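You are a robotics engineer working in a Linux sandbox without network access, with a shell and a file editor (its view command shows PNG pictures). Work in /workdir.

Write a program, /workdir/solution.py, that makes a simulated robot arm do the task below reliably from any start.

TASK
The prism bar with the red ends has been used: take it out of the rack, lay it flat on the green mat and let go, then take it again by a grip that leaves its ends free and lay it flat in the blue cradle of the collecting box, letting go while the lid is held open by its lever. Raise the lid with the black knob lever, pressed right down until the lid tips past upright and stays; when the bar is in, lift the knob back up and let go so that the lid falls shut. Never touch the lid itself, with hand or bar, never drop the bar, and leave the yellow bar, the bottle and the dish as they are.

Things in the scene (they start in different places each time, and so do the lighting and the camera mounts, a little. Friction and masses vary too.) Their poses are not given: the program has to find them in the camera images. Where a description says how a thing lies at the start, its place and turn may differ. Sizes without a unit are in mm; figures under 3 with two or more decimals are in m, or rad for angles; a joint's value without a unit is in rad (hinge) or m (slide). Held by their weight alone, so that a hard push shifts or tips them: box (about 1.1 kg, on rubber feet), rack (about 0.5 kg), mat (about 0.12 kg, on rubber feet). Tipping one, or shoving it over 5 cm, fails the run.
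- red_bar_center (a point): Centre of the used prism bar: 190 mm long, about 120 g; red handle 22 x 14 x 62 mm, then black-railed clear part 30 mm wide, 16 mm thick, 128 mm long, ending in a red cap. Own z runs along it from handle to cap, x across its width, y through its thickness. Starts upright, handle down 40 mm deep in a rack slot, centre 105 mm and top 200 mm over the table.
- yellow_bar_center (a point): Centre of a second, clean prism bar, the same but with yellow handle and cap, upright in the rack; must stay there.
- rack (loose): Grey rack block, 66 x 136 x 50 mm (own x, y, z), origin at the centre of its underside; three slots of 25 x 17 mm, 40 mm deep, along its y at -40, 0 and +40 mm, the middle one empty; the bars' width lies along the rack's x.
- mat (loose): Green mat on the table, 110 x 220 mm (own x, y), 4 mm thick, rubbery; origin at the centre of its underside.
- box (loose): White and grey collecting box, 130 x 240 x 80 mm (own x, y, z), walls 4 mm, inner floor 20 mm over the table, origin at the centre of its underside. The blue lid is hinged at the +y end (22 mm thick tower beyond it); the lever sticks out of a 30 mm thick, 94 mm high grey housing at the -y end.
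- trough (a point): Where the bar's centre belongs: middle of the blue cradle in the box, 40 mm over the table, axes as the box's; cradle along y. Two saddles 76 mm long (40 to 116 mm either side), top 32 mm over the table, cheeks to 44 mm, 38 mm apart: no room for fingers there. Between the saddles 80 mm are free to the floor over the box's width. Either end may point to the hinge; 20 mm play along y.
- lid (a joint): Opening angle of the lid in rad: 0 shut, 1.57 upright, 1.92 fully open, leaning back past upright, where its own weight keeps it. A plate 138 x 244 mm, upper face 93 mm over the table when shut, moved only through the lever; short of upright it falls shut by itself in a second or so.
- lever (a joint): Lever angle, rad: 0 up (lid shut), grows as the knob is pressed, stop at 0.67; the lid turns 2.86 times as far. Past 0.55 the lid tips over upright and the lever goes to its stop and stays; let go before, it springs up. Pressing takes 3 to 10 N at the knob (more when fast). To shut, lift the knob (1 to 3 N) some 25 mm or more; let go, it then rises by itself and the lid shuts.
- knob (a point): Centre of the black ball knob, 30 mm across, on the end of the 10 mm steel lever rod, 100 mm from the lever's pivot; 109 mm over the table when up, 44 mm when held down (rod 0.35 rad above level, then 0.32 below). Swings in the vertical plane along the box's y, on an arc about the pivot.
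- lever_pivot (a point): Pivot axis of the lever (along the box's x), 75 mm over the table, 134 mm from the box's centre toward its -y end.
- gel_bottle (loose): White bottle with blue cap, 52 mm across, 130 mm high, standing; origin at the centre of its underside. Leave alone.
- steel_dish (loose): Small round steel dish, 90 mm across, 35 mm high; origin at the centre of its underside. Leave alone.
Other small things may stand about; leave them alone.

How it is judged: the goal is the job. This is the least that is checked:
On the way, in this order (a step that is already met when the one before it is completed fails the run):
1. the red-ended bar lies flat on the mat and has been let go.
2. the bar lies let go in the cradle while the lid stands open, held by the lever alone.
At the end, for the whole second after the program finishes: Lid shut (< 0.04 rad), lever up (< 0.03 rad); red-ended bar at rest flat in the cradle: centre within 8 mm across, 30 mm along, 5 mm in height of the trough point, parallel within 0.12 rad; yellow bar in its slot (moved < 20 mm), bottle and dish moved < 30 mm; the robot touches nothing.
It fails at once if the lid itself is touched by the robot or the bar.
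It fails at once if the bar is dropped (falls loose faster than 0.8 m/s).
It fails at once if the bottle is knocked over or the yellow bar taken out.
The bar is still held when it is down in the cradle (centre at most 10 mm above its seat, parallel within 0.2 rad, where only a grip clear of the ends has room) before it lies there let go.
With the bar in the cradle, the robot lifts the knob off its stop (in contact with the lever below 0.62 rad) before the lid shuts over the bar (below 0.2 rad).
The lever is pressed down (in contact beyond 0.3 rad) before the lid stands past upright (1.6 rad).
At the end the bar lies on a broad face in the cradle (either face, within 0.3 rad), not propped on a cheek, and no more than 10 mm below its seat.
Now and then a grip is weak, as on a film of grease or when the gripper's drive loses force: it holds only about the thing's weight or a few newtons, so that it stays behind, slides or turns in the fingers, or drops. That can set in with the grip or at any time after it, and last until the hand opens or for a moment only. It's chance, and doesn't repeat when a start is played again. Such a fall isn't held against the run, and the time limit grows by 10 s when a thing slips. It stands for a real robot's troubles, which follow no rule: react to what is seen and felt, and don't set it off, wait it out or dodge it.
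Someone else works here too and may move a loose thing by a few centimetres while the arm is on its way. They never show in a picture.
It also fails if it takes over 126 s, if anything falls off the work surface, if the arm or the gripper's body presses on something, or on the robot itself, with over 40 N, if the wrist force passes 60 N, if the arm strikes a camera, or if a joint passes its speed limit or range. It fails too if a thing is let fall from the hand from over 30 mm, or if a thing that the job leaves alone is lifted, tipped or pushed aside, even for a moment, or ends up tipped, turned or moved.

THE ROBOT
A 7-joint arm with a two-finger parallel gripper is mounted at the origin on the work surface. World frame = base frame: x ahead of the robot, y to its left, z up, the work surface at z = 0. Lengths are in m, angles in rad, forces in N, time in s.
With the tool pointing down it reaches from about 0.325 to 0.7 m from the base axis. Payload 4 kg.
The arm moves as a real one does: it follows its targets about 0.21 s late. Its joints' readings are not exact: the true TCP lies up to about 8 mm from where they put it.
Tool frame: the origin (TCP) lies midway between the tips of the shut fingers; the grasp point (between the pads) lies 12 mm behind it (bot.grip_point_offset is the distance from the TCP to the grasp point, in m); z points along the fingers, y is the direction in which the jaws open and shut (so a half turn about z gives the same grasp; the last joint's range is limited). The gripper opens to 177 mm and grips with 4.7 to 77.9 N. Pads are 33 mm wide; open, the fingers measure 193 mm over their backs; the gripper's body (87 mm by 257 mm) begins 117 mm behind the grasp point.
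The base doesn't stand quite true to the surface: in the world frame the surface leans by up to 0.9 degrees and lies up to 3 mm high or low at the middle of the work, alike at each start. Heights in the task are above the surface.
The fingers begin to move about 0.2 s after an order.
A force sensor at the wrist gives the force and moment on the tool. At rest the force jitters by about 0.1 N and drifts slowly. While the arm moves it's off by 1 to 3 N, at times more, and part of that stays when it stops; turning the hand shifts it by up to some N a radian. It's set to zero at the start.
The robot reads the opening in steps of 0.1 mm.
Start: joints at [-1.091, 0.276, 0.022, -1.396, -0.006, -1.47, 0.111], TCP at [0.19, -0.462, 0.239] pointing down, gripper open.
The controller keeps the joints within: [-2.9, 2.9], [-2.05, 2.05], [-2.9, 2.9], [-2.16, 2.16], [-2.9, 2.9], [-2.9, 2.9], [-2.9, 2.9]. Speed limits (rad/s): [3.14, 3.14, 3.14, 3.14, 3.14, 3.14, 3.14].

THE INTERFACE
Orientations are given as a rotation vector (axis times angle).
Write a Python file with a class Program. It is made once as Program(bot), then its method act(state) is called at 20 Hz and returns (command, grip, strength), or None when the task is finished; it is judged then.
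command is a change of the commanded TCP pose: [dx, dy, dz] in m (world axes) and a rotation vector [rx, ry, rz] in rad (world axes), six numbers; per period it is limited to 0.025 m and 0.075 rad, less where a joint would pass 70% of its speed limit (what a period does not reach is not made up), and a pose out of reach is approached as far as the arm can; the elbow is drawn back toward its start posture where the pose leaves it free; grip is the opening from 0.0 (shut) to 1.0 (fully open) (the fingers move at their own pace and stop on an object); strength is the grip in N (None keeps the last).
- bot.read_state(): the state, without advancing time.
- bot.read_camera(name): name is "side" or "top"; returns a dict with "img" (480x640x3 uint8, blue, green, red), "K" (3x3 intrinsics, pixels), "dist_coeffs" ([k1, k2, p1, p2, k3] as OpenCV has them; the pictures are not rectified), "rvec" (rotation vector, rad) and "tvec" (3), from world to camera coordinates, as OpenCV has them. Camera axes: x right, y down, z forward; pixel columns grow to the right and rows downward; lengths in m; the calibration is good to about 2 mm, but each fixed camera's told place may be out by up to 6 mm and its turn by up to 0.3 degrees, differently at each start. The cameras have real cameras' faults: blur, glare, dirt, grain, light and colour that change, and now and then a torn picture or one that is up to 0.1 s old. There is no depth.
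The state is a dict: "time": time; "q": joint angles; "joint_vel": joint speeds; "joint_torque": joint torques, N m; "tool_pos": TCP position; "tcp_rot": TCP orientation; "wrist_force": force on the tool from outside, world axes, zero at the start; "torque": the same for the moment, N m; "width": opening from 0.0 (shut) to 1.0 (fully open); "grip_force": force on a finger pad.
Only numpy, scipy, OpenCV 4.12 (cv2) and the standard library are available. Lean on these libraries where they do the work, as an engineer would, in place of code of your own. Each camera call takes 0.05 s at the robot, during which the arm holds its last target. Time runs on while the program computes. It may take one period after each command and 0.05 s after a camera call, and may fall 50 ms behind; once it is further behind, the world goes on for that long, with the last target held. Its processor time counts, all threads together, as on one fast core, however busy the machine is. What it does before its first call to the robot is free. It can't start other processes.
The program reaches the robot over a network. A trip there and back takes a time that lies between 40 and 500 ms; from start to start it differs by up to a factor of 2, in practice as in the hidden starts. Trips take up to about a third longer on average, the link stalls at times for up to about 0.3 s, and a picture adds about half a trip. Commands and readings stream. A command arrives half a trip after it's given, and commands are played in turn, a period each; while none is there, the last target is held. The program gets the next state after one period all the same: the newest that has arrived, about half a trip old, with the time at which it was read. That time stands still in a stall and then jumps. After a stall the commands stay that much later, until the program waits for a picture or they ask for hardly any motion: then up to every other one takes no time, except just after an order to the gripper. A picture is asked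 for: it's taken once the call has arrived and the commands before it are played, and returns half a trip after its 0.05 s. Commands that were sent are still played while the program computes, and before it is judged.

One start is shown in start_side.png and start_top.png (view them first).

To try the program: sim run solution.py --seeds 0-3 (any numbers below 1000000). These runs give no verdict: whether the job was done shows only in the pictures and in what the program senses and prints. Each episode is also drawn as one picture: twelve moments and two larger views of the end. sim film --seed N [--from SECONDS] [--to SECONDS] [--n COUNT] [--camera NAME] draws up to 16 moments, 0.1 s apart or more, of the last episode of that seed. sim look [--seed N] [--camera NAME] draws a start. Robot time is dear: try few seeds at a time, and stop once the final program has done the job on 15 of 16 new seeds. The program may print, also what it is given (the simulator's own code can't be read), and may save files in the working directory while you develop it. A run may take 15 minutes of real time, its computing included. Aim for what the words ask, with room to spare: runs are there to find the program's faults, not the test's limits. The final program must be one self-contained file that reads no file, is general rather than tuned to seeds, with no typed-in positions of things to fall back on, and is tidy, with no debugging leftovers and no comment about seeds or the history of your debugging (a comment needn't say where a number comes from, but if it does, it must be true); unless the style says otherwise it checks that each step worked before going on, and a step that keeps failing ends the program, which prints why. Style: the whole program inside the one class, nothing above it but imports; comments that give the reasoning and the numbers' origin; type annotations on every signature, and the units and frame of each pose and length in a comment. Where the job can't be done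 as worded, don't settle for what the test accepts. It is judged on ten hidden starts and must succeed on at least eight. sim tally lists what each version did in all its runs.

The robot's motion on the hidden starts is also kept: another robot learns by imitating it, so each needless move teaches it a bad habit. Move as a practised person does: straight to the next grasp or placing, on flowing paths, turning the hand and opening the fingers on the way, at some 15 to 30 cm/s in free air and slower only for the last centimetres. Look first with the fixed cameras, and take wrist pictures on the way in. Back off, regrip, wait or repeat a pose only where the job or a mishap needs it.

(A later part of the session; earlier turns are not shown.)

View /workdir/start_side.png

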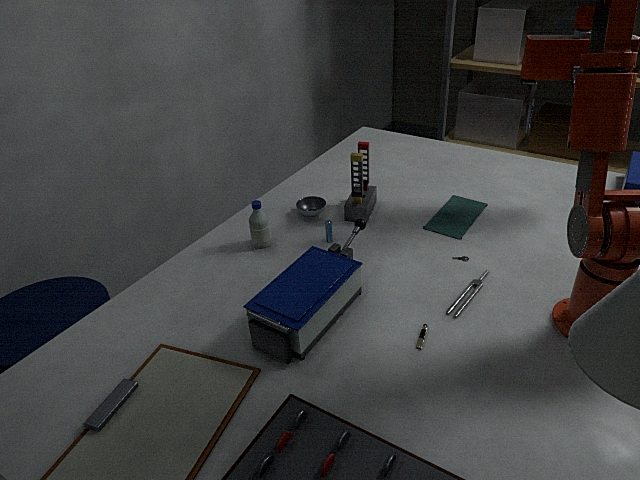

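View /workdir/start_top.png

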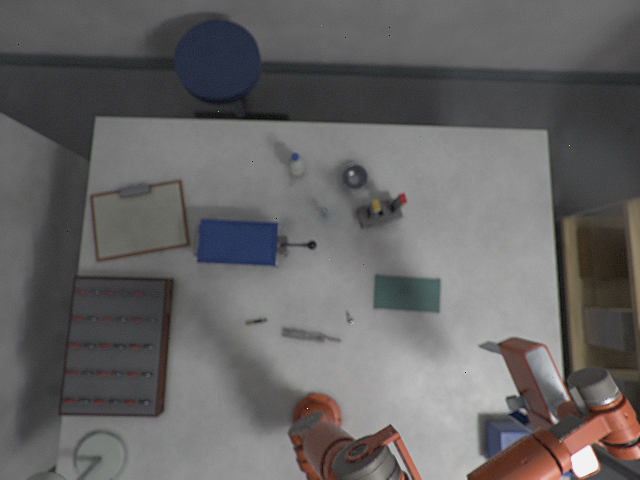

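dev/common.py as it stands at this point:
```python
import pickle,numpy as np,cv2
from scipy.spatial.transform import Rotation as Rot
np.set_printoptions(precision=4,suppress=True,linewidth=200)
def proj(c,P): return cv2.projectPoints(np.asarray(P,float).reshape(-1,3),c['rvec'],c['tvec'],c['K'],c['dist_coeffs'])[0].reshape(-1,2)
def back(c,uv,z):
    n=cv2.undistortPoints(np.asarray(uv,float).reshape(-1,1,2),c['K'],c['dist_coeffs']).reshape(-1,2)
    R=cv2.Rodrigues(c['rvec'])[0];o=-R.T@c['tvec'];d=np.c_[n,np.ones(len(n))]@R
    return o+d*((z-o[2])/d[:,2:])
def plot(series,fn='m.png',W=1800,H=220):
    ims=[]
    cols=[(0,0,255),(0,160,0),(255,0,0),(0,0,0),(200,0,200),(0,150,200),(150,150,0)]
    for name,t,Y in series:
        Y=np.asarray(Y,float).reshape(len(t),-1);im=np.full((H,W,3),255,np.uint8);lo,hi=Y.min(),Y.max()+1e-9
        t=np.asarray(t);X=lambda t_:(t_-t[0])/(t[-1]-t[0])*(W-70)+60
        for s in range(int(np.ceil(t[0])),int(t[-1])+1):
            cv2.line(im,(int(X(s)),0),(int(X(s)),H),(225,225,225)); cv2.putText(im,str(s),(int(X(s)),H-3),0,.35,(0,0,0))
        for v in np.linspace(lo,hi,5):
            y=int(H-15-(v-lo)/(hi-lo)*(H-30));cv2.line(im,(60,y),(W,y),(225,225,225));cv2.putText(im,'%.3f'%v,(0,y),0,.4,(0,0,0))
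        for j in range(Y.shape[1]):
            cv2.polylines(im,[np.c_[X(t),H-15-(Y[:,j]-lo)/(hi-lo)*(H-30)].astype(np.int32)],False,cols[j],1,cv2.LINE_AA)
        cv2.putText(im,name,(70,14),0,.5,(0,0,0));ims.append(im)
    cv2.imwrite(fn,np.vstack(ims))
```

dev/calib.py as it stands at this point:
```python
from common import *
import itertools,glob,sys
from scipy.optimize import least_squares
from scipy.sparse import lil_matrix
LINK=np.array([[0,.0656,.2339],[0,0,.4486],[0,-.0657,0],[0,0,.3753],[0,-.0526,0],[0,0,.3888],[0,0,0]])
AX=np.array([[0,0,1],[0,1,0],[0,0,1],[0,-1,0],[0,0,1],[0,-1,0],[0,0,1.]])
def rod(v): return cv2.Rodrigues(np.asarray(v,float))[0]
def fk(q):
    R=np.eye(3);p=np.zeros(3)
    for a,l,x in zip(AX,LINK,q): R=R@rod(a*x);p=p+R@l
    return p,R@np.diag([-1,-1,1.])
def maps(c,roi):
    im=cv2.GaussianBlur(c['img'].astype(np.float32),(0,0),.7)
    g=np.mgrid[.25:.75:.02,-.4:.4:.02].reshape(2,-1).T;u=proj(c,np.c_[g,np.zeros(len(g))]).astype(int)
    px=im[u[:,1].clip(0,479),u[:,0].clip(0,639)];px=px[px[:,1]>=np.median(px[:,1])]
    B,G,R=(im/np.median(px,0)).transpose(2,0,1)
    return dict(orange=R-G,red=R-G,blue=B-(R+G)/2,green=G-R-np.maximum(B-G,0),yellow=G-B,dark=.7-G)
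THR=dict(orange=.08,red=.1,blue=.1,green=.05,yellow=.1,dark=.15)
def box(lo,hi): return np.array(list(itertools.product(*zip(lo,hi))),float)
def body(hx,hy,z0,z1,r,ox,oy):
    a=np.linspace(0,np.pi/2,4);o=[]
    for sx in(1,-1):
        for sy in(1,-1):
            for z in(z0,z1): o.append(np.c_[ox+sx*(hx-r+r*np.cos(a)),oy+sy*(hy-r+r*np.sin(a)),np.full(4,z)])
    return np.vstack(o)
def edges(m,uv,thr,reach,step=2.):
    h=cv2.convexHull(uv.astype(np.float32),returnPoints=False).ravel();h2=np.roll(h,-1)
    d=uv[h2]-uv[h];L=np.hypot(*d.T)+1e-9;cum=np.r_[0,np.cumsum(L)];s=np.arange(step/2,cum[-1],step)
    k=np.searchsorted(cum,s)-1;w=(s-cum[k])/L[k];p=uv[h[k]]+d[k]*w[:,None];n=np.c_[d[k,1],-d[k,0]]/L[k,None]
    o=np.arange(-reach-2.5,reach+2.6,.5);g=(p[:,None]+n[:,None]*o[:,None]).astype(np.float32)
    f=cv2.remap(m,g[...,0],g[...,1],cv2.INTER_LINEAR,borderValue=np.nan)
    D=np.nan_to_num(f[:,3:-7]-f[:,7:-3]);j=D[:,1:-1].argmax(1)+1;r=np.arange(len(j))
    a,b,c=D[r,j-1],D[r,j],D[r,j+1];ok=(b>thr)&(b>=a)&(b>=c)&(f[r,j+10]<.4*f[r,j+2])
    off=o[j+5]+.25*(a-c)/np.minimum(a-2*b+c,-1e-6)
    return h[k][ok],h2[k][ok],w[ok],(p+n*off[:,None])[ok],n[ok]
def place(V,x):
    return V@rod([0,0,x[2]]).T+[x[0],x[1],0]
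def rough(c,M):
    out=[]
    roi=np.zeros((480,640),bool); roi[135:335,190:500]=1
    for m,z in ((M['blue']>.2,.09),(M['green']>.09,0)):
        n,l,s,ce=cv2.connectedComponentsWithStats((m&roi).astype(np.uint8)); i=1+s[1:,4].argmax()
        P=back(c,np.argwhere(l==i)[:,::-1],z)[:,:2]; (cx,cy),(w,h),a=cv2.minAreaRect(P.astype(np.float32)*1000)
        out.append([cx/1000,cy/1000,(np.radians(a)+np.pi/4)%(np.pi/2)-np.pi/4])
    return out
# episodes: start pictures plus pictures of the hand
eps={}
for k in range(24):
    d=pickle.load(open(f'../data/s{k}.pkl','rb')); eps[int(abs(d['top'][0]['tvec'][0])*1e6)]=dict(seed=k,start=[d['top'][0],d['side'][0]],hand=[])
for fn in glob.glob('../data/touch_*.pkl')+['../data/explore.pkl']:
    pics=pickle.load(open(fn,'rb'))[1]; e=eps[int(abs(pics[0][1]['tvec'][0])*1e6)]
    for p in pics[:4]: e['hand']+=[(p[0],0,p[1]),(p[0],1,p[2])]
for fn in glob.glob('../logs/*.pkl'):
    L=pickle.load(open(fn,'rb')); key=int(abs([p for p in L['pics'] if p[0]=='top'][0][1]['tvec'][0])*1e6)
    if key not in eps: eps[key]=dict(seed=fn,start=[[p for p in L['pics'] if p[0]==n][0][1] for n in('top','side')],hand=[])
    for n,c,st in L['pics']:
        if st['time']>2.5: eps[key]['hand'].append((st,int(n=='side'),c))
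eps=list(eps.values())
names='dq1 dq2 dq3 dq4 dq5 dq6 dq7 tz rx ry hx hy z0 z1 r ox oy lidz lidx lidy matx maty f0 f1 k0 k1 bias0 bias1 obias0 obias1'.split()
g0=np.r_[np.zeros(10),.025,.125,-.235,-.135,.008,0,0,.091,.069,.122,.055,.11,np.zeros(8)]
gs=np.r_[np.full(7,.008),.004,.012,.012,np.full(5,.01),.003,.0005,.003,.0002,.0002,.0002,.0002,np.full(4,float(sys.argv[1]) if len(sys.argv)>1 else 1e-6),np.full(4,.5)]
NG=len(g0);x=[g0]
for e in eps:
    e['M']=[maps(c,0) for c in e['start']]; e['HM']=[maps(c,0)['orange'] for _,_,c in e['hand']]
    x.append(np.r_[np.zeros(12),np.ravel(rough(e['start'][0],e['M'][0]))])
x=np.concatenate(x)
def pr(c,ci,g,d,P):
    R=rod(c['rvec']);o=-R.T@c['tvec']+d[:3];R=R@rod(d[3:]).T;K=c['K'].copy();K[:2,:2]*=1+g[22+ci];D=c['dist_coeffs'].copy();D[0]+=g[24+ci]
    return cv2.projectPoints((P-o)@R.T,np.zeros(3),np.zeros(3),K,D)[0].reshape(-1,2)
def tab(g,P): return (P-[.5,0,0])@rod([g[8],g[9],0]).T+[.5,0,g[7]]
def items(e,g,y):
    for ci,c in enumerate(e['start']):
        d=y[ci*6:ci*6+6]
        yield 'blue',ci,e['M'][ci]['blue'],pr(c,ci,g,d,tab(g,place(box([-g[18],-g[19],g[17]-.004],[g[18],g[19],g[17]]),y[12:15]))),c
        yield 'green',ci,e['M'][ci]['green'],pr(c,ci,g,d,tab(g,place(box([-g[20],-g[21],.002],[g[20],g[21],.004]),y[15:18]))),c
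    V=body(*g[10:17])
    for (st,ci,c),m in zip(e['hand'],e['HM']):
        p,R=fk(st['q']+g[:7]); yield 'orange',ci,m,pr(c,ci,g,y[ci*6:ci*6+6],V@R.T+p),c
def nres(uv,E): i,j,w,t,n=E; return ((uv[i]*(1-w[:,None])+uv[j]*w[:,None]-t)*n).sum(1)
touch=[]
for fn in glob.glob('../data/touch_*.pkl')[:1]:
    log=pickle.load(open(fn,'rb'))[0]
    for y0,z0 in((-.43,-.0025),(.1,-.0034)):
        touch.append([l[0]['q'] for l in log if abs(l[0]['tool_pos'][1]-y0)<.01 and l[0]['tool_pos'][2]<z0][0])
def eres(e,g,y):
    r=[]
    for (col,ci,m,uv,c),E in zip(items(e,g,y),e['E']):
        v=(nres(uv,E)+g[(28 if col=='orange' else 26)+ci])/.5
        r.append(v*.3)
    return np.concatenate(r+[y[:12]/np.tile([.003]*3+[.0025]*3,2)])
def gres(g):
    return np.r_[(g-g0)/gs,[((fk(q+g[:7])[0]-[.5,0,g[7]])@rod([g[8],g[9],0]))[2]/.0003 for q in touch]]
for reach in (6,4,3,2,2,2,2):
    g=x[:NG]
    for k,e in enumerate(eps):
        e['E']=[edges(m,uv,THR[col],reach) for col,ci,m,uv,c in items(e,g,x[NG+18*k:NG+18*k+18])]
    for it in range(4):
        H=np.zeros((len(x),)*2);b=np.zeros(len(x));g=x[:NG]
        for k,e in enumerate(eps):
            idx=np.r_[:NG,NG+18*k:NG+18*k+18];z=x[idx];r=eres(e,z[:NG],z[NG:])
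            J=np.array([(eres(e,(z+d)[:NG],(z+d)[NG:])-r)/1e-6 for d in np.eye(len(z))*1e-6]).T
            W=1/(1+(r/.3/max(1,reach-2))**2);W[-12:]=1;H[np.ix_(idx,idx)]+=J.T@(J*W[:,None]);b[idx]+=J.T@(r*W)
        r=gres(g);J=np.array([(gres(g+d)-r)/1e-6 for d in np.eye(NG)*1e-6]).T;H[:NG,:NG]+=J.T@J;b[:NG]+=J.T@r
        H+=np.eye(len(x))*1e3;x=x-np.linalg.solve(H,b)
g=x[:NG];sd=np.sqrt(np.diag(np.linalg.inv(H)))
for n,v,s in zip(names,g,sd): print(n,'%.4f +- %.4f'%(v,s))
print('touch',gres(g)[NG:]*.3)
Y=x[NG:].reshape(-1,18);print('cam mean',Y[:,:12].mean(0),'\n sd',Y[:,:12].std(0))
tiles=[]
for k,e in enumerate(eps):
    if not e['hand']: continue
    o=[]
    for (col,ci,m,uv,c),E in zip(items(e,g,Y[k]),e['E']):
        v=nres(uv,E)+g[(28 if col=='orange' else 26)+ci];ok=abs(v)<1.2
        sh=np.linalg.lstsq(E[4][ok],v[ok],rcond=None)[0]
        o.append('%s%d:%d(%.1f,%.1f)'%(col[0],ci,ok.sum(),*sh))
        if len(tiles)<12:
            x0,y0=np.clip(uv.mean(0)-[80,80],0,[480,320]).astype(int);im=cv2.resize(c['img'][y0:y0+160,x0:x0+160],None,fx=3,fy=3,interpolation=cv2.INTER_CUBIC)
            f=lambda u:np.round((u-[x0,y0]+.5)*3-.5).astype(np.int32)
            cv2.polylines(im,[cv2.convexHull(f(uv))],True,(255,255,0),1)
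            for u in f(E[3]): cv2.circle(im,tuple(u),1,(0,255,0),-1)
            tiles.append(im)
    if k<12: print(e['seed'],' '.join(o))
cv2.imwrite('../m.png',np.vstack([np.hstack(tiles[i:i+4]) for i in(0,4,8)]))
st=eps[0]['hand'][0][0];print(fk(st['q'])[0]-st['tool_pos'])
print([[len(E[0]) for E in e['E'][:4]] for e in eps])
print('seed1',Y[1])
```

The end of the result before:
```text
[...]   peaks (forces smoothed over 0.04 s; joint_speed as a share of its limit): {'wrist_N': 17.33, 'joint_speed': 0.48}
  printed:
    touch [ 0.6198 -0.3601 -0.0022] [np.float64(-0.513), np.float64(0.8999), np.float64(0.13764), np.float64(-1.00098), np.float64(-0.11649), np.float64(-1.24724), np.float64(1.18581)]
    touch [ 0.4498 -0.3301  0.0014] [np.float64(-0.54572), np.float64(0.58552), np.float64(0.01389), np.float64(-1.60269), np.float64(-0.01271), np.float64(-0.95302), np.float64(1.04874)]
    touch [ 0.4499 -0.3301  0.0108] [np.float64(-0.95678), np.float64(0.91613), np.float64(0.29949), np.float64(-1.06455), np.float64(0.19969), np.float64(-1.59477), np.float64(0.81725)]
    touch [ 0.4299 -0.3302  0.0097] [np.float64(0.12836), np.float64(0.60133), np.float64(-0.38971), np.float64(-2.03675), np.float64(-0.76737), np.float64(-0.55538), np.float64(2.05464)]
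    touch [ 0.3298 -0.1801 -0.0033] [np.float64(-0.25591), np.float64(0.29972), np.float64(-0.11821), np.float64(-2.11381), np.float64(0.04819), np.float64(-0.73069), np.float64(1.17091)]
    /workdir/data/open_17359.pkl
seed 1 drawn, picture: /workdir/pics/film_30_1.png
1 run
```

```bash
cd /workdir/dev; python3 - <<'E'
from common import *
log,pics=pickle.load(open('../data/open_17359.pkl','rb'))
A=[cv2.resize(p[1]['img'][130:330,90:460],None,fx=2.4,fy=2.4,interpolation=cv2.INTER_CUBIC) for p in pics]
B=[cv2.resize(p[2]['img'][130:370,130:520],(780,480),interpolation=cv2.INTER_CUBIC) for p in pics]
cv2.imwrite('../m.png',np.vstack([np.hstack(x) for x in list(zip(A,B))[:3]]))
cv2.imwrite('../m2.png',np.vstack([np.hstack(x) for x in list(zip(A,B))[3:]]))
log=[l for l in log if l[0]['time']>36]
t=np.array([l[0]['time'] for l in log]);P=np.array([l[0]['tool_pos'] for l in log])
plot([('z',t,P[:,2]),('F',t,np.clip([l[0]['wrist_force'] for l in log],-18,18)),('w',t,[l[0]['width']*177 for l in log]),('g',t,[l[0]['grip_force'] for l in log])],'../m3.png')
E
```

View /workdir/m.png

View /workdir/m2.png

View /workdir/m3.png

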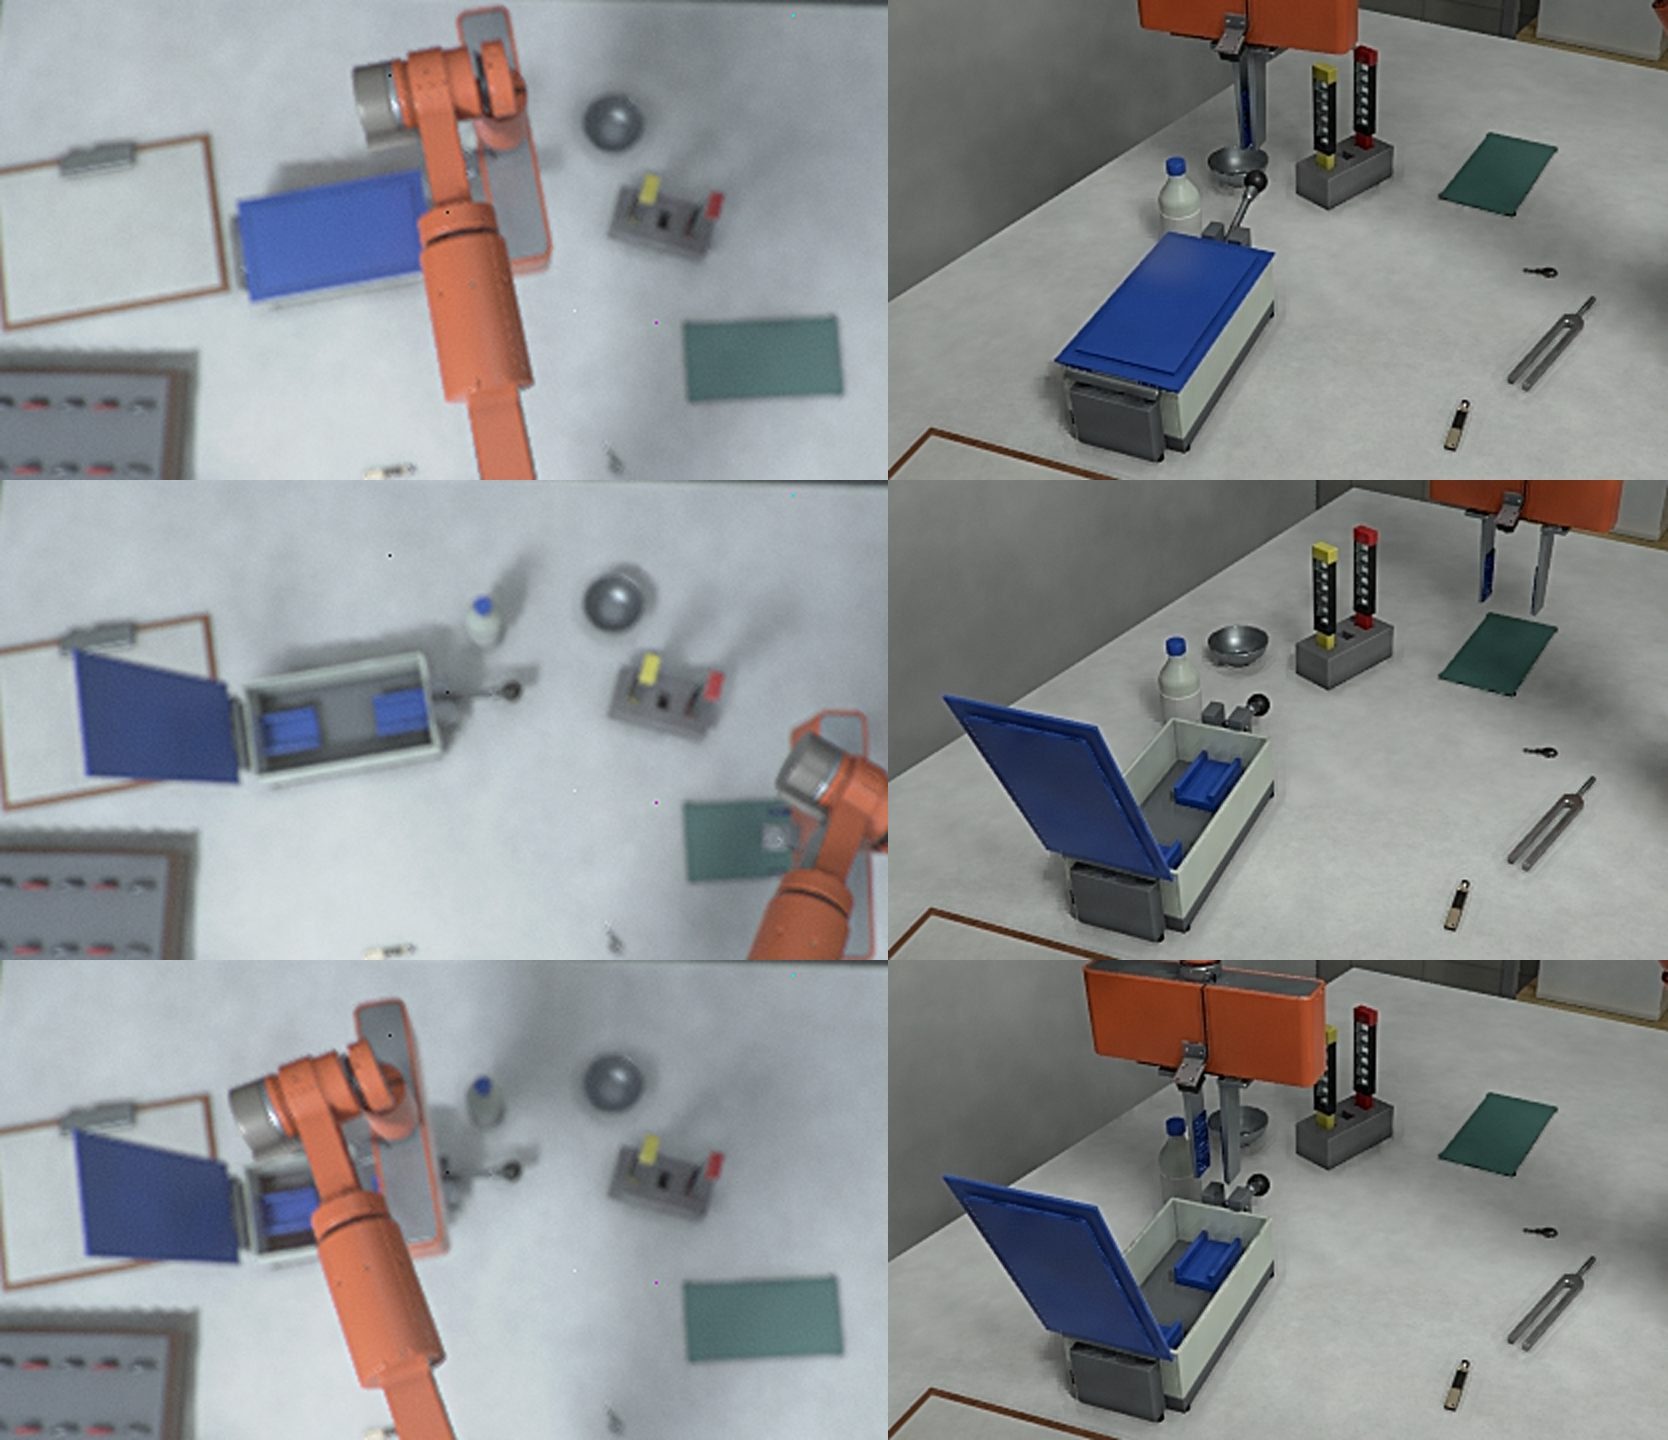

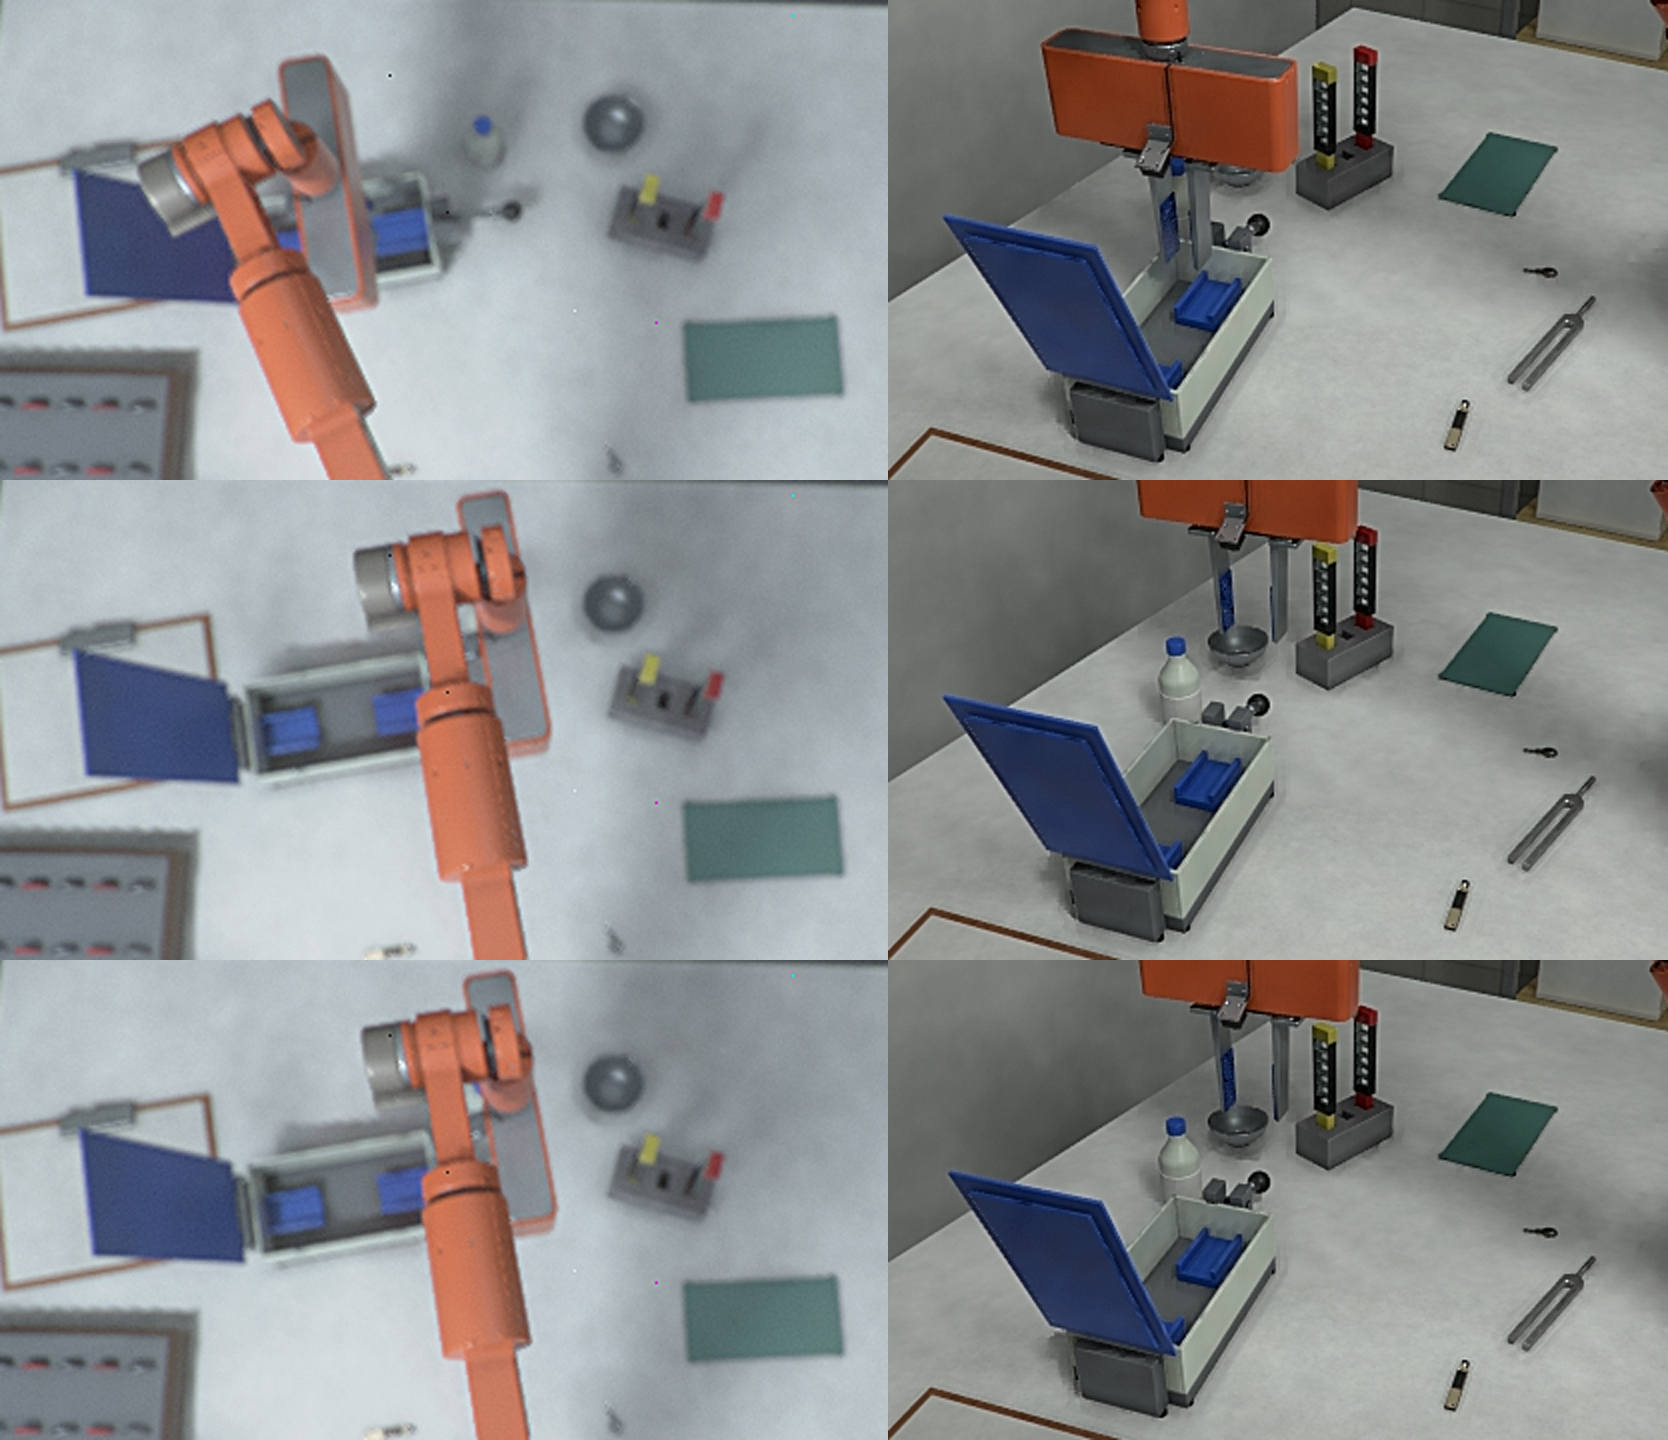

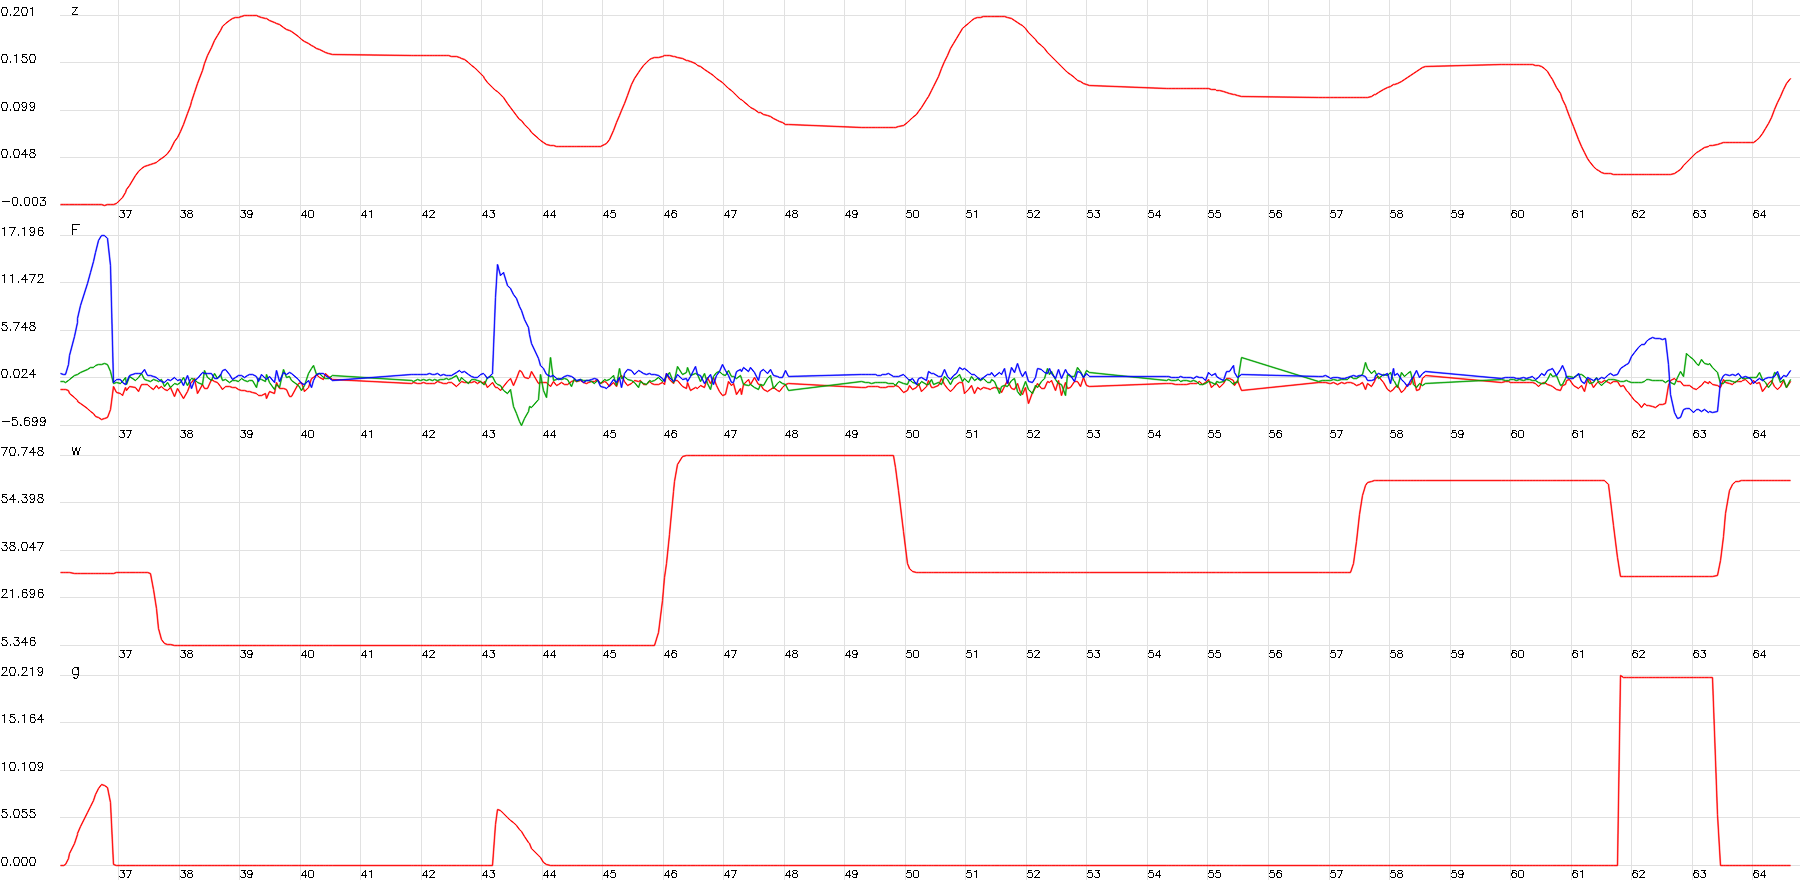

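```bash
cd /workdir/dev; export OPENBLAS_NUM_THREADS=1; python3 - <<'E'
s=open('calib.py').read()
s=s.replace("+['../data/explore.pkl']","+['../data/explore.pkl','../data/open_17359.pkl']")
s=s.replace("def eres(","""touch=[(q,0) for q in touch]+[([-0.513,0.8999,0.13764,-1.00098,-0.11649,-1.24724,1.18581],0),([-0.54572,0.58552,0.01389,-1.60269,-0.01271,-0.95302,1.04874],.004),([-0.95678,0.91613,0.29949,-1.06455,0.19969,-1.59477,0.81725],.004+.016*np.sin(.6)),([0.12836,0.60133,-0.38971,-2.03675,-0.76737,-0.55538,2.05464],.004+.016*np.sin(.6)),([-0.25591,0.29972,-0.11821,-2.11381,0.04819,-0.73069,1.17091],0)]
def eres(""",1)
s=s.replace("[((fk(q+g[:7])[0]-[.5,0,g[7]])@rod([g[8],g[9],0]))[2]/.0003 for q in touch]","[(((fk(q+g[:7])[0]-[.5,0,g[7]])@rod([g[8],g[9],0]))[2]-h)/.0002 for q,h in touch]").replace("gres(g)[NG:]*.3","gres(g)[NG:]*.2")
s=s.replace("[0,.0656,.2339],[0,0,.4486],[0,-.0657,0],[0,0,.3753],[0,-.0526,0],[0,0,.3888]","[0,.0656,.2339],[0,0,.4486],[0,-.0657,0],[0,0,.3753],[0,-.0526,0],[0,0,.3888]")
s=s.replace("np.r_[np.zeros(10),.025,.125,-.235,-.135,.008,0,0,.091","np.r_[np.zeros(10),.027,.1285,-.244,-.147,.013,0,0,.089")
s+='''
pickle.dump((g,Y),open('../data/calib.pkl','wb'))
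if len(sys.argv)>2: sys.exit()
# shapes: open lid, saddles, caps
e=eps[1];y=Y[1];pics=pickle.load(open('../data/open_17359.pkl','rb'))[1]
def openparts(z):
    yh,zh,sw,zs,ang=z[:5];L=box([-.069,-.122,g[17]-.004],[.069,.122,g[17]]);L=(L-[0,yh,zh])@rod([-ang,0,0]).T+[0,yh,zh]
    return [L,box([-sw,.04,zs],[sw,.116,.044]),box([-sw,-.116,zs],[sw,-.04,.044])]
z=np.array([.125,.085,.025,.02,1.92,*y[12:15]]);z0=z.copy()
V=[(ci,pics[k][1+ci],maps(pics[k][1+ci],0)['blue']) for k in(1,2,4) for ci in(0,1)]
def uvs(z): return [(m,ci,pr(c,ci,g,y[ci*6:ci*6+6],tab(g,place(P,z[5:])))) for ci,c,m in V for P in openparts(z)[:3-2*ci]]
for reach in(8,5,3,2,2):
    E=[edges(m,uv,.1,reach) for m,ci,uv in uvs(z)]
    z=least_squares(lambda z:np.r_[np.concatenate([np.arctan((nres(uv,a)+g[26+ci])/(reach/3)) for (m,ci,uv),a in zip(uvs(z),E)]),(z-z0)/[.02,.02,.02,.002,.01,.0003,.0003,.001]],z).x
print('open',z,z0)
tiles=[]
def tile(c,uvl,S=4,H=60):
    x0,y0=np.clip(np.vstack(uvl).mean(0)-H,0,[640-2*H,480-2*H]).astype(int);im=cv2.resize(c['img'][y0:y0+2*H,x0:x0+2*H],(480,480),interpolation=cv2.INTER_CUBIC);S=240/H
    for uv in uvl: cv2.polylines(im,[cv2.convexHull(np.round((uv-[x0,y0]+.5)*S-.5).astype(np.int32))],True,(0,255,0),1)
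    tiles.append(im)
U=[u[2] for u in uvs(z)];tile(V[0][1],U[:3],H=80);tile(V[1][1],U[3:4],H=80)
def capfit(z,k):
    P=lambda s:box([-z[3],s*.04-z[4],.2-z[5]],[z[3],s*.04+z[4],.2])
    return [(eps[k]['M'][ci][col],ci,pr(eps[k]['start'][ci],ci,g,Y[k][ci*6:ci*6+6],tab(g,place(P(s)+[0,s*z[6],z[7]],z[:3])))) for ci in(0,1) for col,s in(('red',1),('yellow',-1))]
for k,x0 in((1,[.63,-.15,np.pi-.25]),(2,[.66,-.26,-.18]),(9,[.555,-.325,-.33]),(15,[.585,-.355,np.pi-.36]),(21,[.645,-.245,-.43])):
    z=np.r_[x0,.015,.008,.018,0,0]
    for reach in(3,2,1.5,1.5):
        E=[edges(m,uv,.1,reach,1.) for m,ci,uv in capfit(z,k)]
        z=least_squares(lambda z:np.concatenate([np.arctan((nres(uv,a)+.2)/(reach/2)) for (m,ci,uv),a in zip(capfit(z,k),E)]),z).x
    print(k,z)
U=[u[2] for u in capfit(z,k)];tile(eps[k]['start'][0],U[:2],H=24);tile(eps[k]['start'][1],U[2:],H=24)
pics=pickle.load(open('../data/explore.pkl','rb'))[1]
for k,ci in((5,1),(4,1),(3,1),(0,0)):
    st=pics[k][0];p,R=fk(st['q']+g[:7]);w=st['width']*.0885
    B=[box([-.075,-.018,-.175],[-.027,.018,-.115]),box([-.0165,w,-.13],[.0165,w+.01,0]),box([-.0165,-w-.01,-.13],[.0165,-w,0]),box([-.03,-.1285,-.245],[.03,.1285,-.129])]
    tile(pics[k][1+ci],[pr(pics[k][1+ci],ci,g,Y[0][ci*6:ci*6+6],b@R.T+p) for b in B],H=80)
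cv2.imwrite('../m.png',np.vstack([np.hstack(tiles[:4]),np.hstack(tiles[4:])]))
'''
open('calib.py','w').write(s)
E
python3 calib.py | grep -v '^\[\['
```

View /workdir/m.png

```text
dq1 -0.0061 +- 0.0010
dq2 -0.0022 +- 0.0009
dq3 -0.0032 +- 0.0011
dq4 0.0001 +- 0.0015
dq5 -0.0009 +- 0.0016
dq6 0.0012 +- 0.0014
dq7 -0.0066 +- 0.0018
tz -0.0014 +- 0.0006
rx -0.0008 +- 0.0006
ry -0.0064 +- 0.0013
hx 0.0274 +- 0.0002
hy 0.1286 +- 0.0002
z0 -0.2447 +- 0.0003
z1 -0.1472 +- 0.0003
r 0.0140 +- 0.0007
ox 0.0008 +- 0.0004
oy -0.0002 +- 0.0004
lidz 0.0888 +- 0.0005
lidx 0.0690 +- 0.0001
lidy 0.1221 +- 0.0001
matx 0.0548 +- 0.0001
maty 0.1098 +- 0.0002
f0 0.0000 +- 0.0000
f1 -0.0000 +- 0.0000
k0 0.0000 +- 0.0000
k1 -0.0000 +- 0.0000
bias0 -0.4917 +- 0.0245
bias1 -0.5014 +- 0.0252
obias0 -0.3141 +- 0.0296
obias1 0.0907 +- 0.0293
touch [-0.0158 -0.0976 -0.0144  0.3392 -0.0868 -0.143   0.0207]
cam mean [ 0.0005 -0.0006 -0.0008 -0.0007 -0.0003  0.0003 -0.0004  0.0005  0.0006 -0.0003  0.0002 -0.0004] 
 sd [0.0015 0.0011 0.0017 0.0011 0.0011 0.0011 0.0014 0.0014 0.0017 0.0011 0.0014 0.0011]
0 b0:99(-0.0,0.1) g0:95(-0.1,0.1) b1:130(-0.0,-0.0) g1:80(0.0,-0.2) o0:93(-0.4,-0.1) o1:78(0.3,0.3) o0:132(0.3,0.0) o1:100(0.2,-0.1) o0:106(-0.4,0.3) o1:150(-0.1,0.1) o0:165(0.1,0.1) o1:273(-0.0,-0.0)
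1 b0:123(-0.1,0.1) g0:93(-0.0,0.0) b1:146(-0.0,-0.1) g1:76(-0.1,0.1) o0:83(0.2,-0.2) o1:77(0.1,0.0) o0:88(-0.3,-0.1) o1:72(0.1,0.1) o0:109(-0.2,0.0) o1:96(0.3,-0.2) o0:72(0.3,-0.1) o1:128(0.1,-0.0) o0:92(0.4,0.0) o1:99(-0.2,0.1) o0:69(0.1,-0.1) o1:84(-0.1,-0.0) o0:55(0.2,-0.1) o1:133(-0.0,0.1) o0:67(-0.2,-0.0) o1:141(0.0,0.1)
2 b0:121(0.1,-0.0) g0:82(-0.2,-0.2) b1:139(-0.0,0.0) g1:83(0.1,0.0) o0:81(-0.1,-0.1) o1:74(-0.1,-0.0) o0:126(0.0,0.2) o1:69(-0.0,0.2) o0:109(-0.0,0.0) o1:90(0.0,-0.2) o0:73(0.0,0.2) o1:139(0.1,0.1)
3 b0:118(-0.1,-0.1) g0:93(0.1,-0.0) b1:136(0.2,-0.0) g1:84(-0.1,0.1) o0:84(-0.1,-0.2) o1:78(-0.1,0.2) o0:117(-0.1,0.1) o1:73(-0.1,0.0) o0:110(0.1,0.3) o1:87(0.0,-0.1) o0:54(0.3,-0.1) o1:131(0.0,-0.1)
4 b0:119(0.0,0.1) g0:93(0.1,-0.1) b1:142(-0.2,-0.1) g1:56(-0.0,0.3) o0:82(0.1,-0.2) o1:75(-0.1,-0.0) o0:119(-0.3,0.1) o1:72(0.1,0.2) o0:112(0.0,-0.1) o1:95(0.3,-0.3) o0:88(0.1,-0.1) o1:93(-0.1,0.0)
[0.     0.0001 0.0001]
seed1 [ 0.0028 -0.0034  0.002  -0.0034 -0.0004  0.0001 -0.      0.0036  0.0011 -0.0015 -0.0009  0.0001  0.6046  0.2731  0.1996  0.4574 -0.3043  0.0586]
open [0.1284 0.082  0.0281 0.0192 1.9183 0.605  0.2727 0.1992] [0.125  0.085  0.025  0.02   1.92   0.6046 0.2731 0.1996]
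1 [ 0.6399 -0.1607  2.8941  0.0146  0.0071  0.0167  0.     -0.0006]
2 [ 0.6595 -0.2615 -0.1778  0.0128  0.0067  0.0171 -0.0002 -0.0001]
9 [ 0.5594 -0.3261 -0.3122  0.0138  0.0069  0.0168  0.0001 -0.0031]
15 [ 0.5901 -0.361   2.7748  0.0134  0.0066  0.0175  0.0002 -0.0018]
21 [ 0.6414 -0.2506 -0.4252  0.0132  0.0065  0.0173  0.0002 -0.0019]
```

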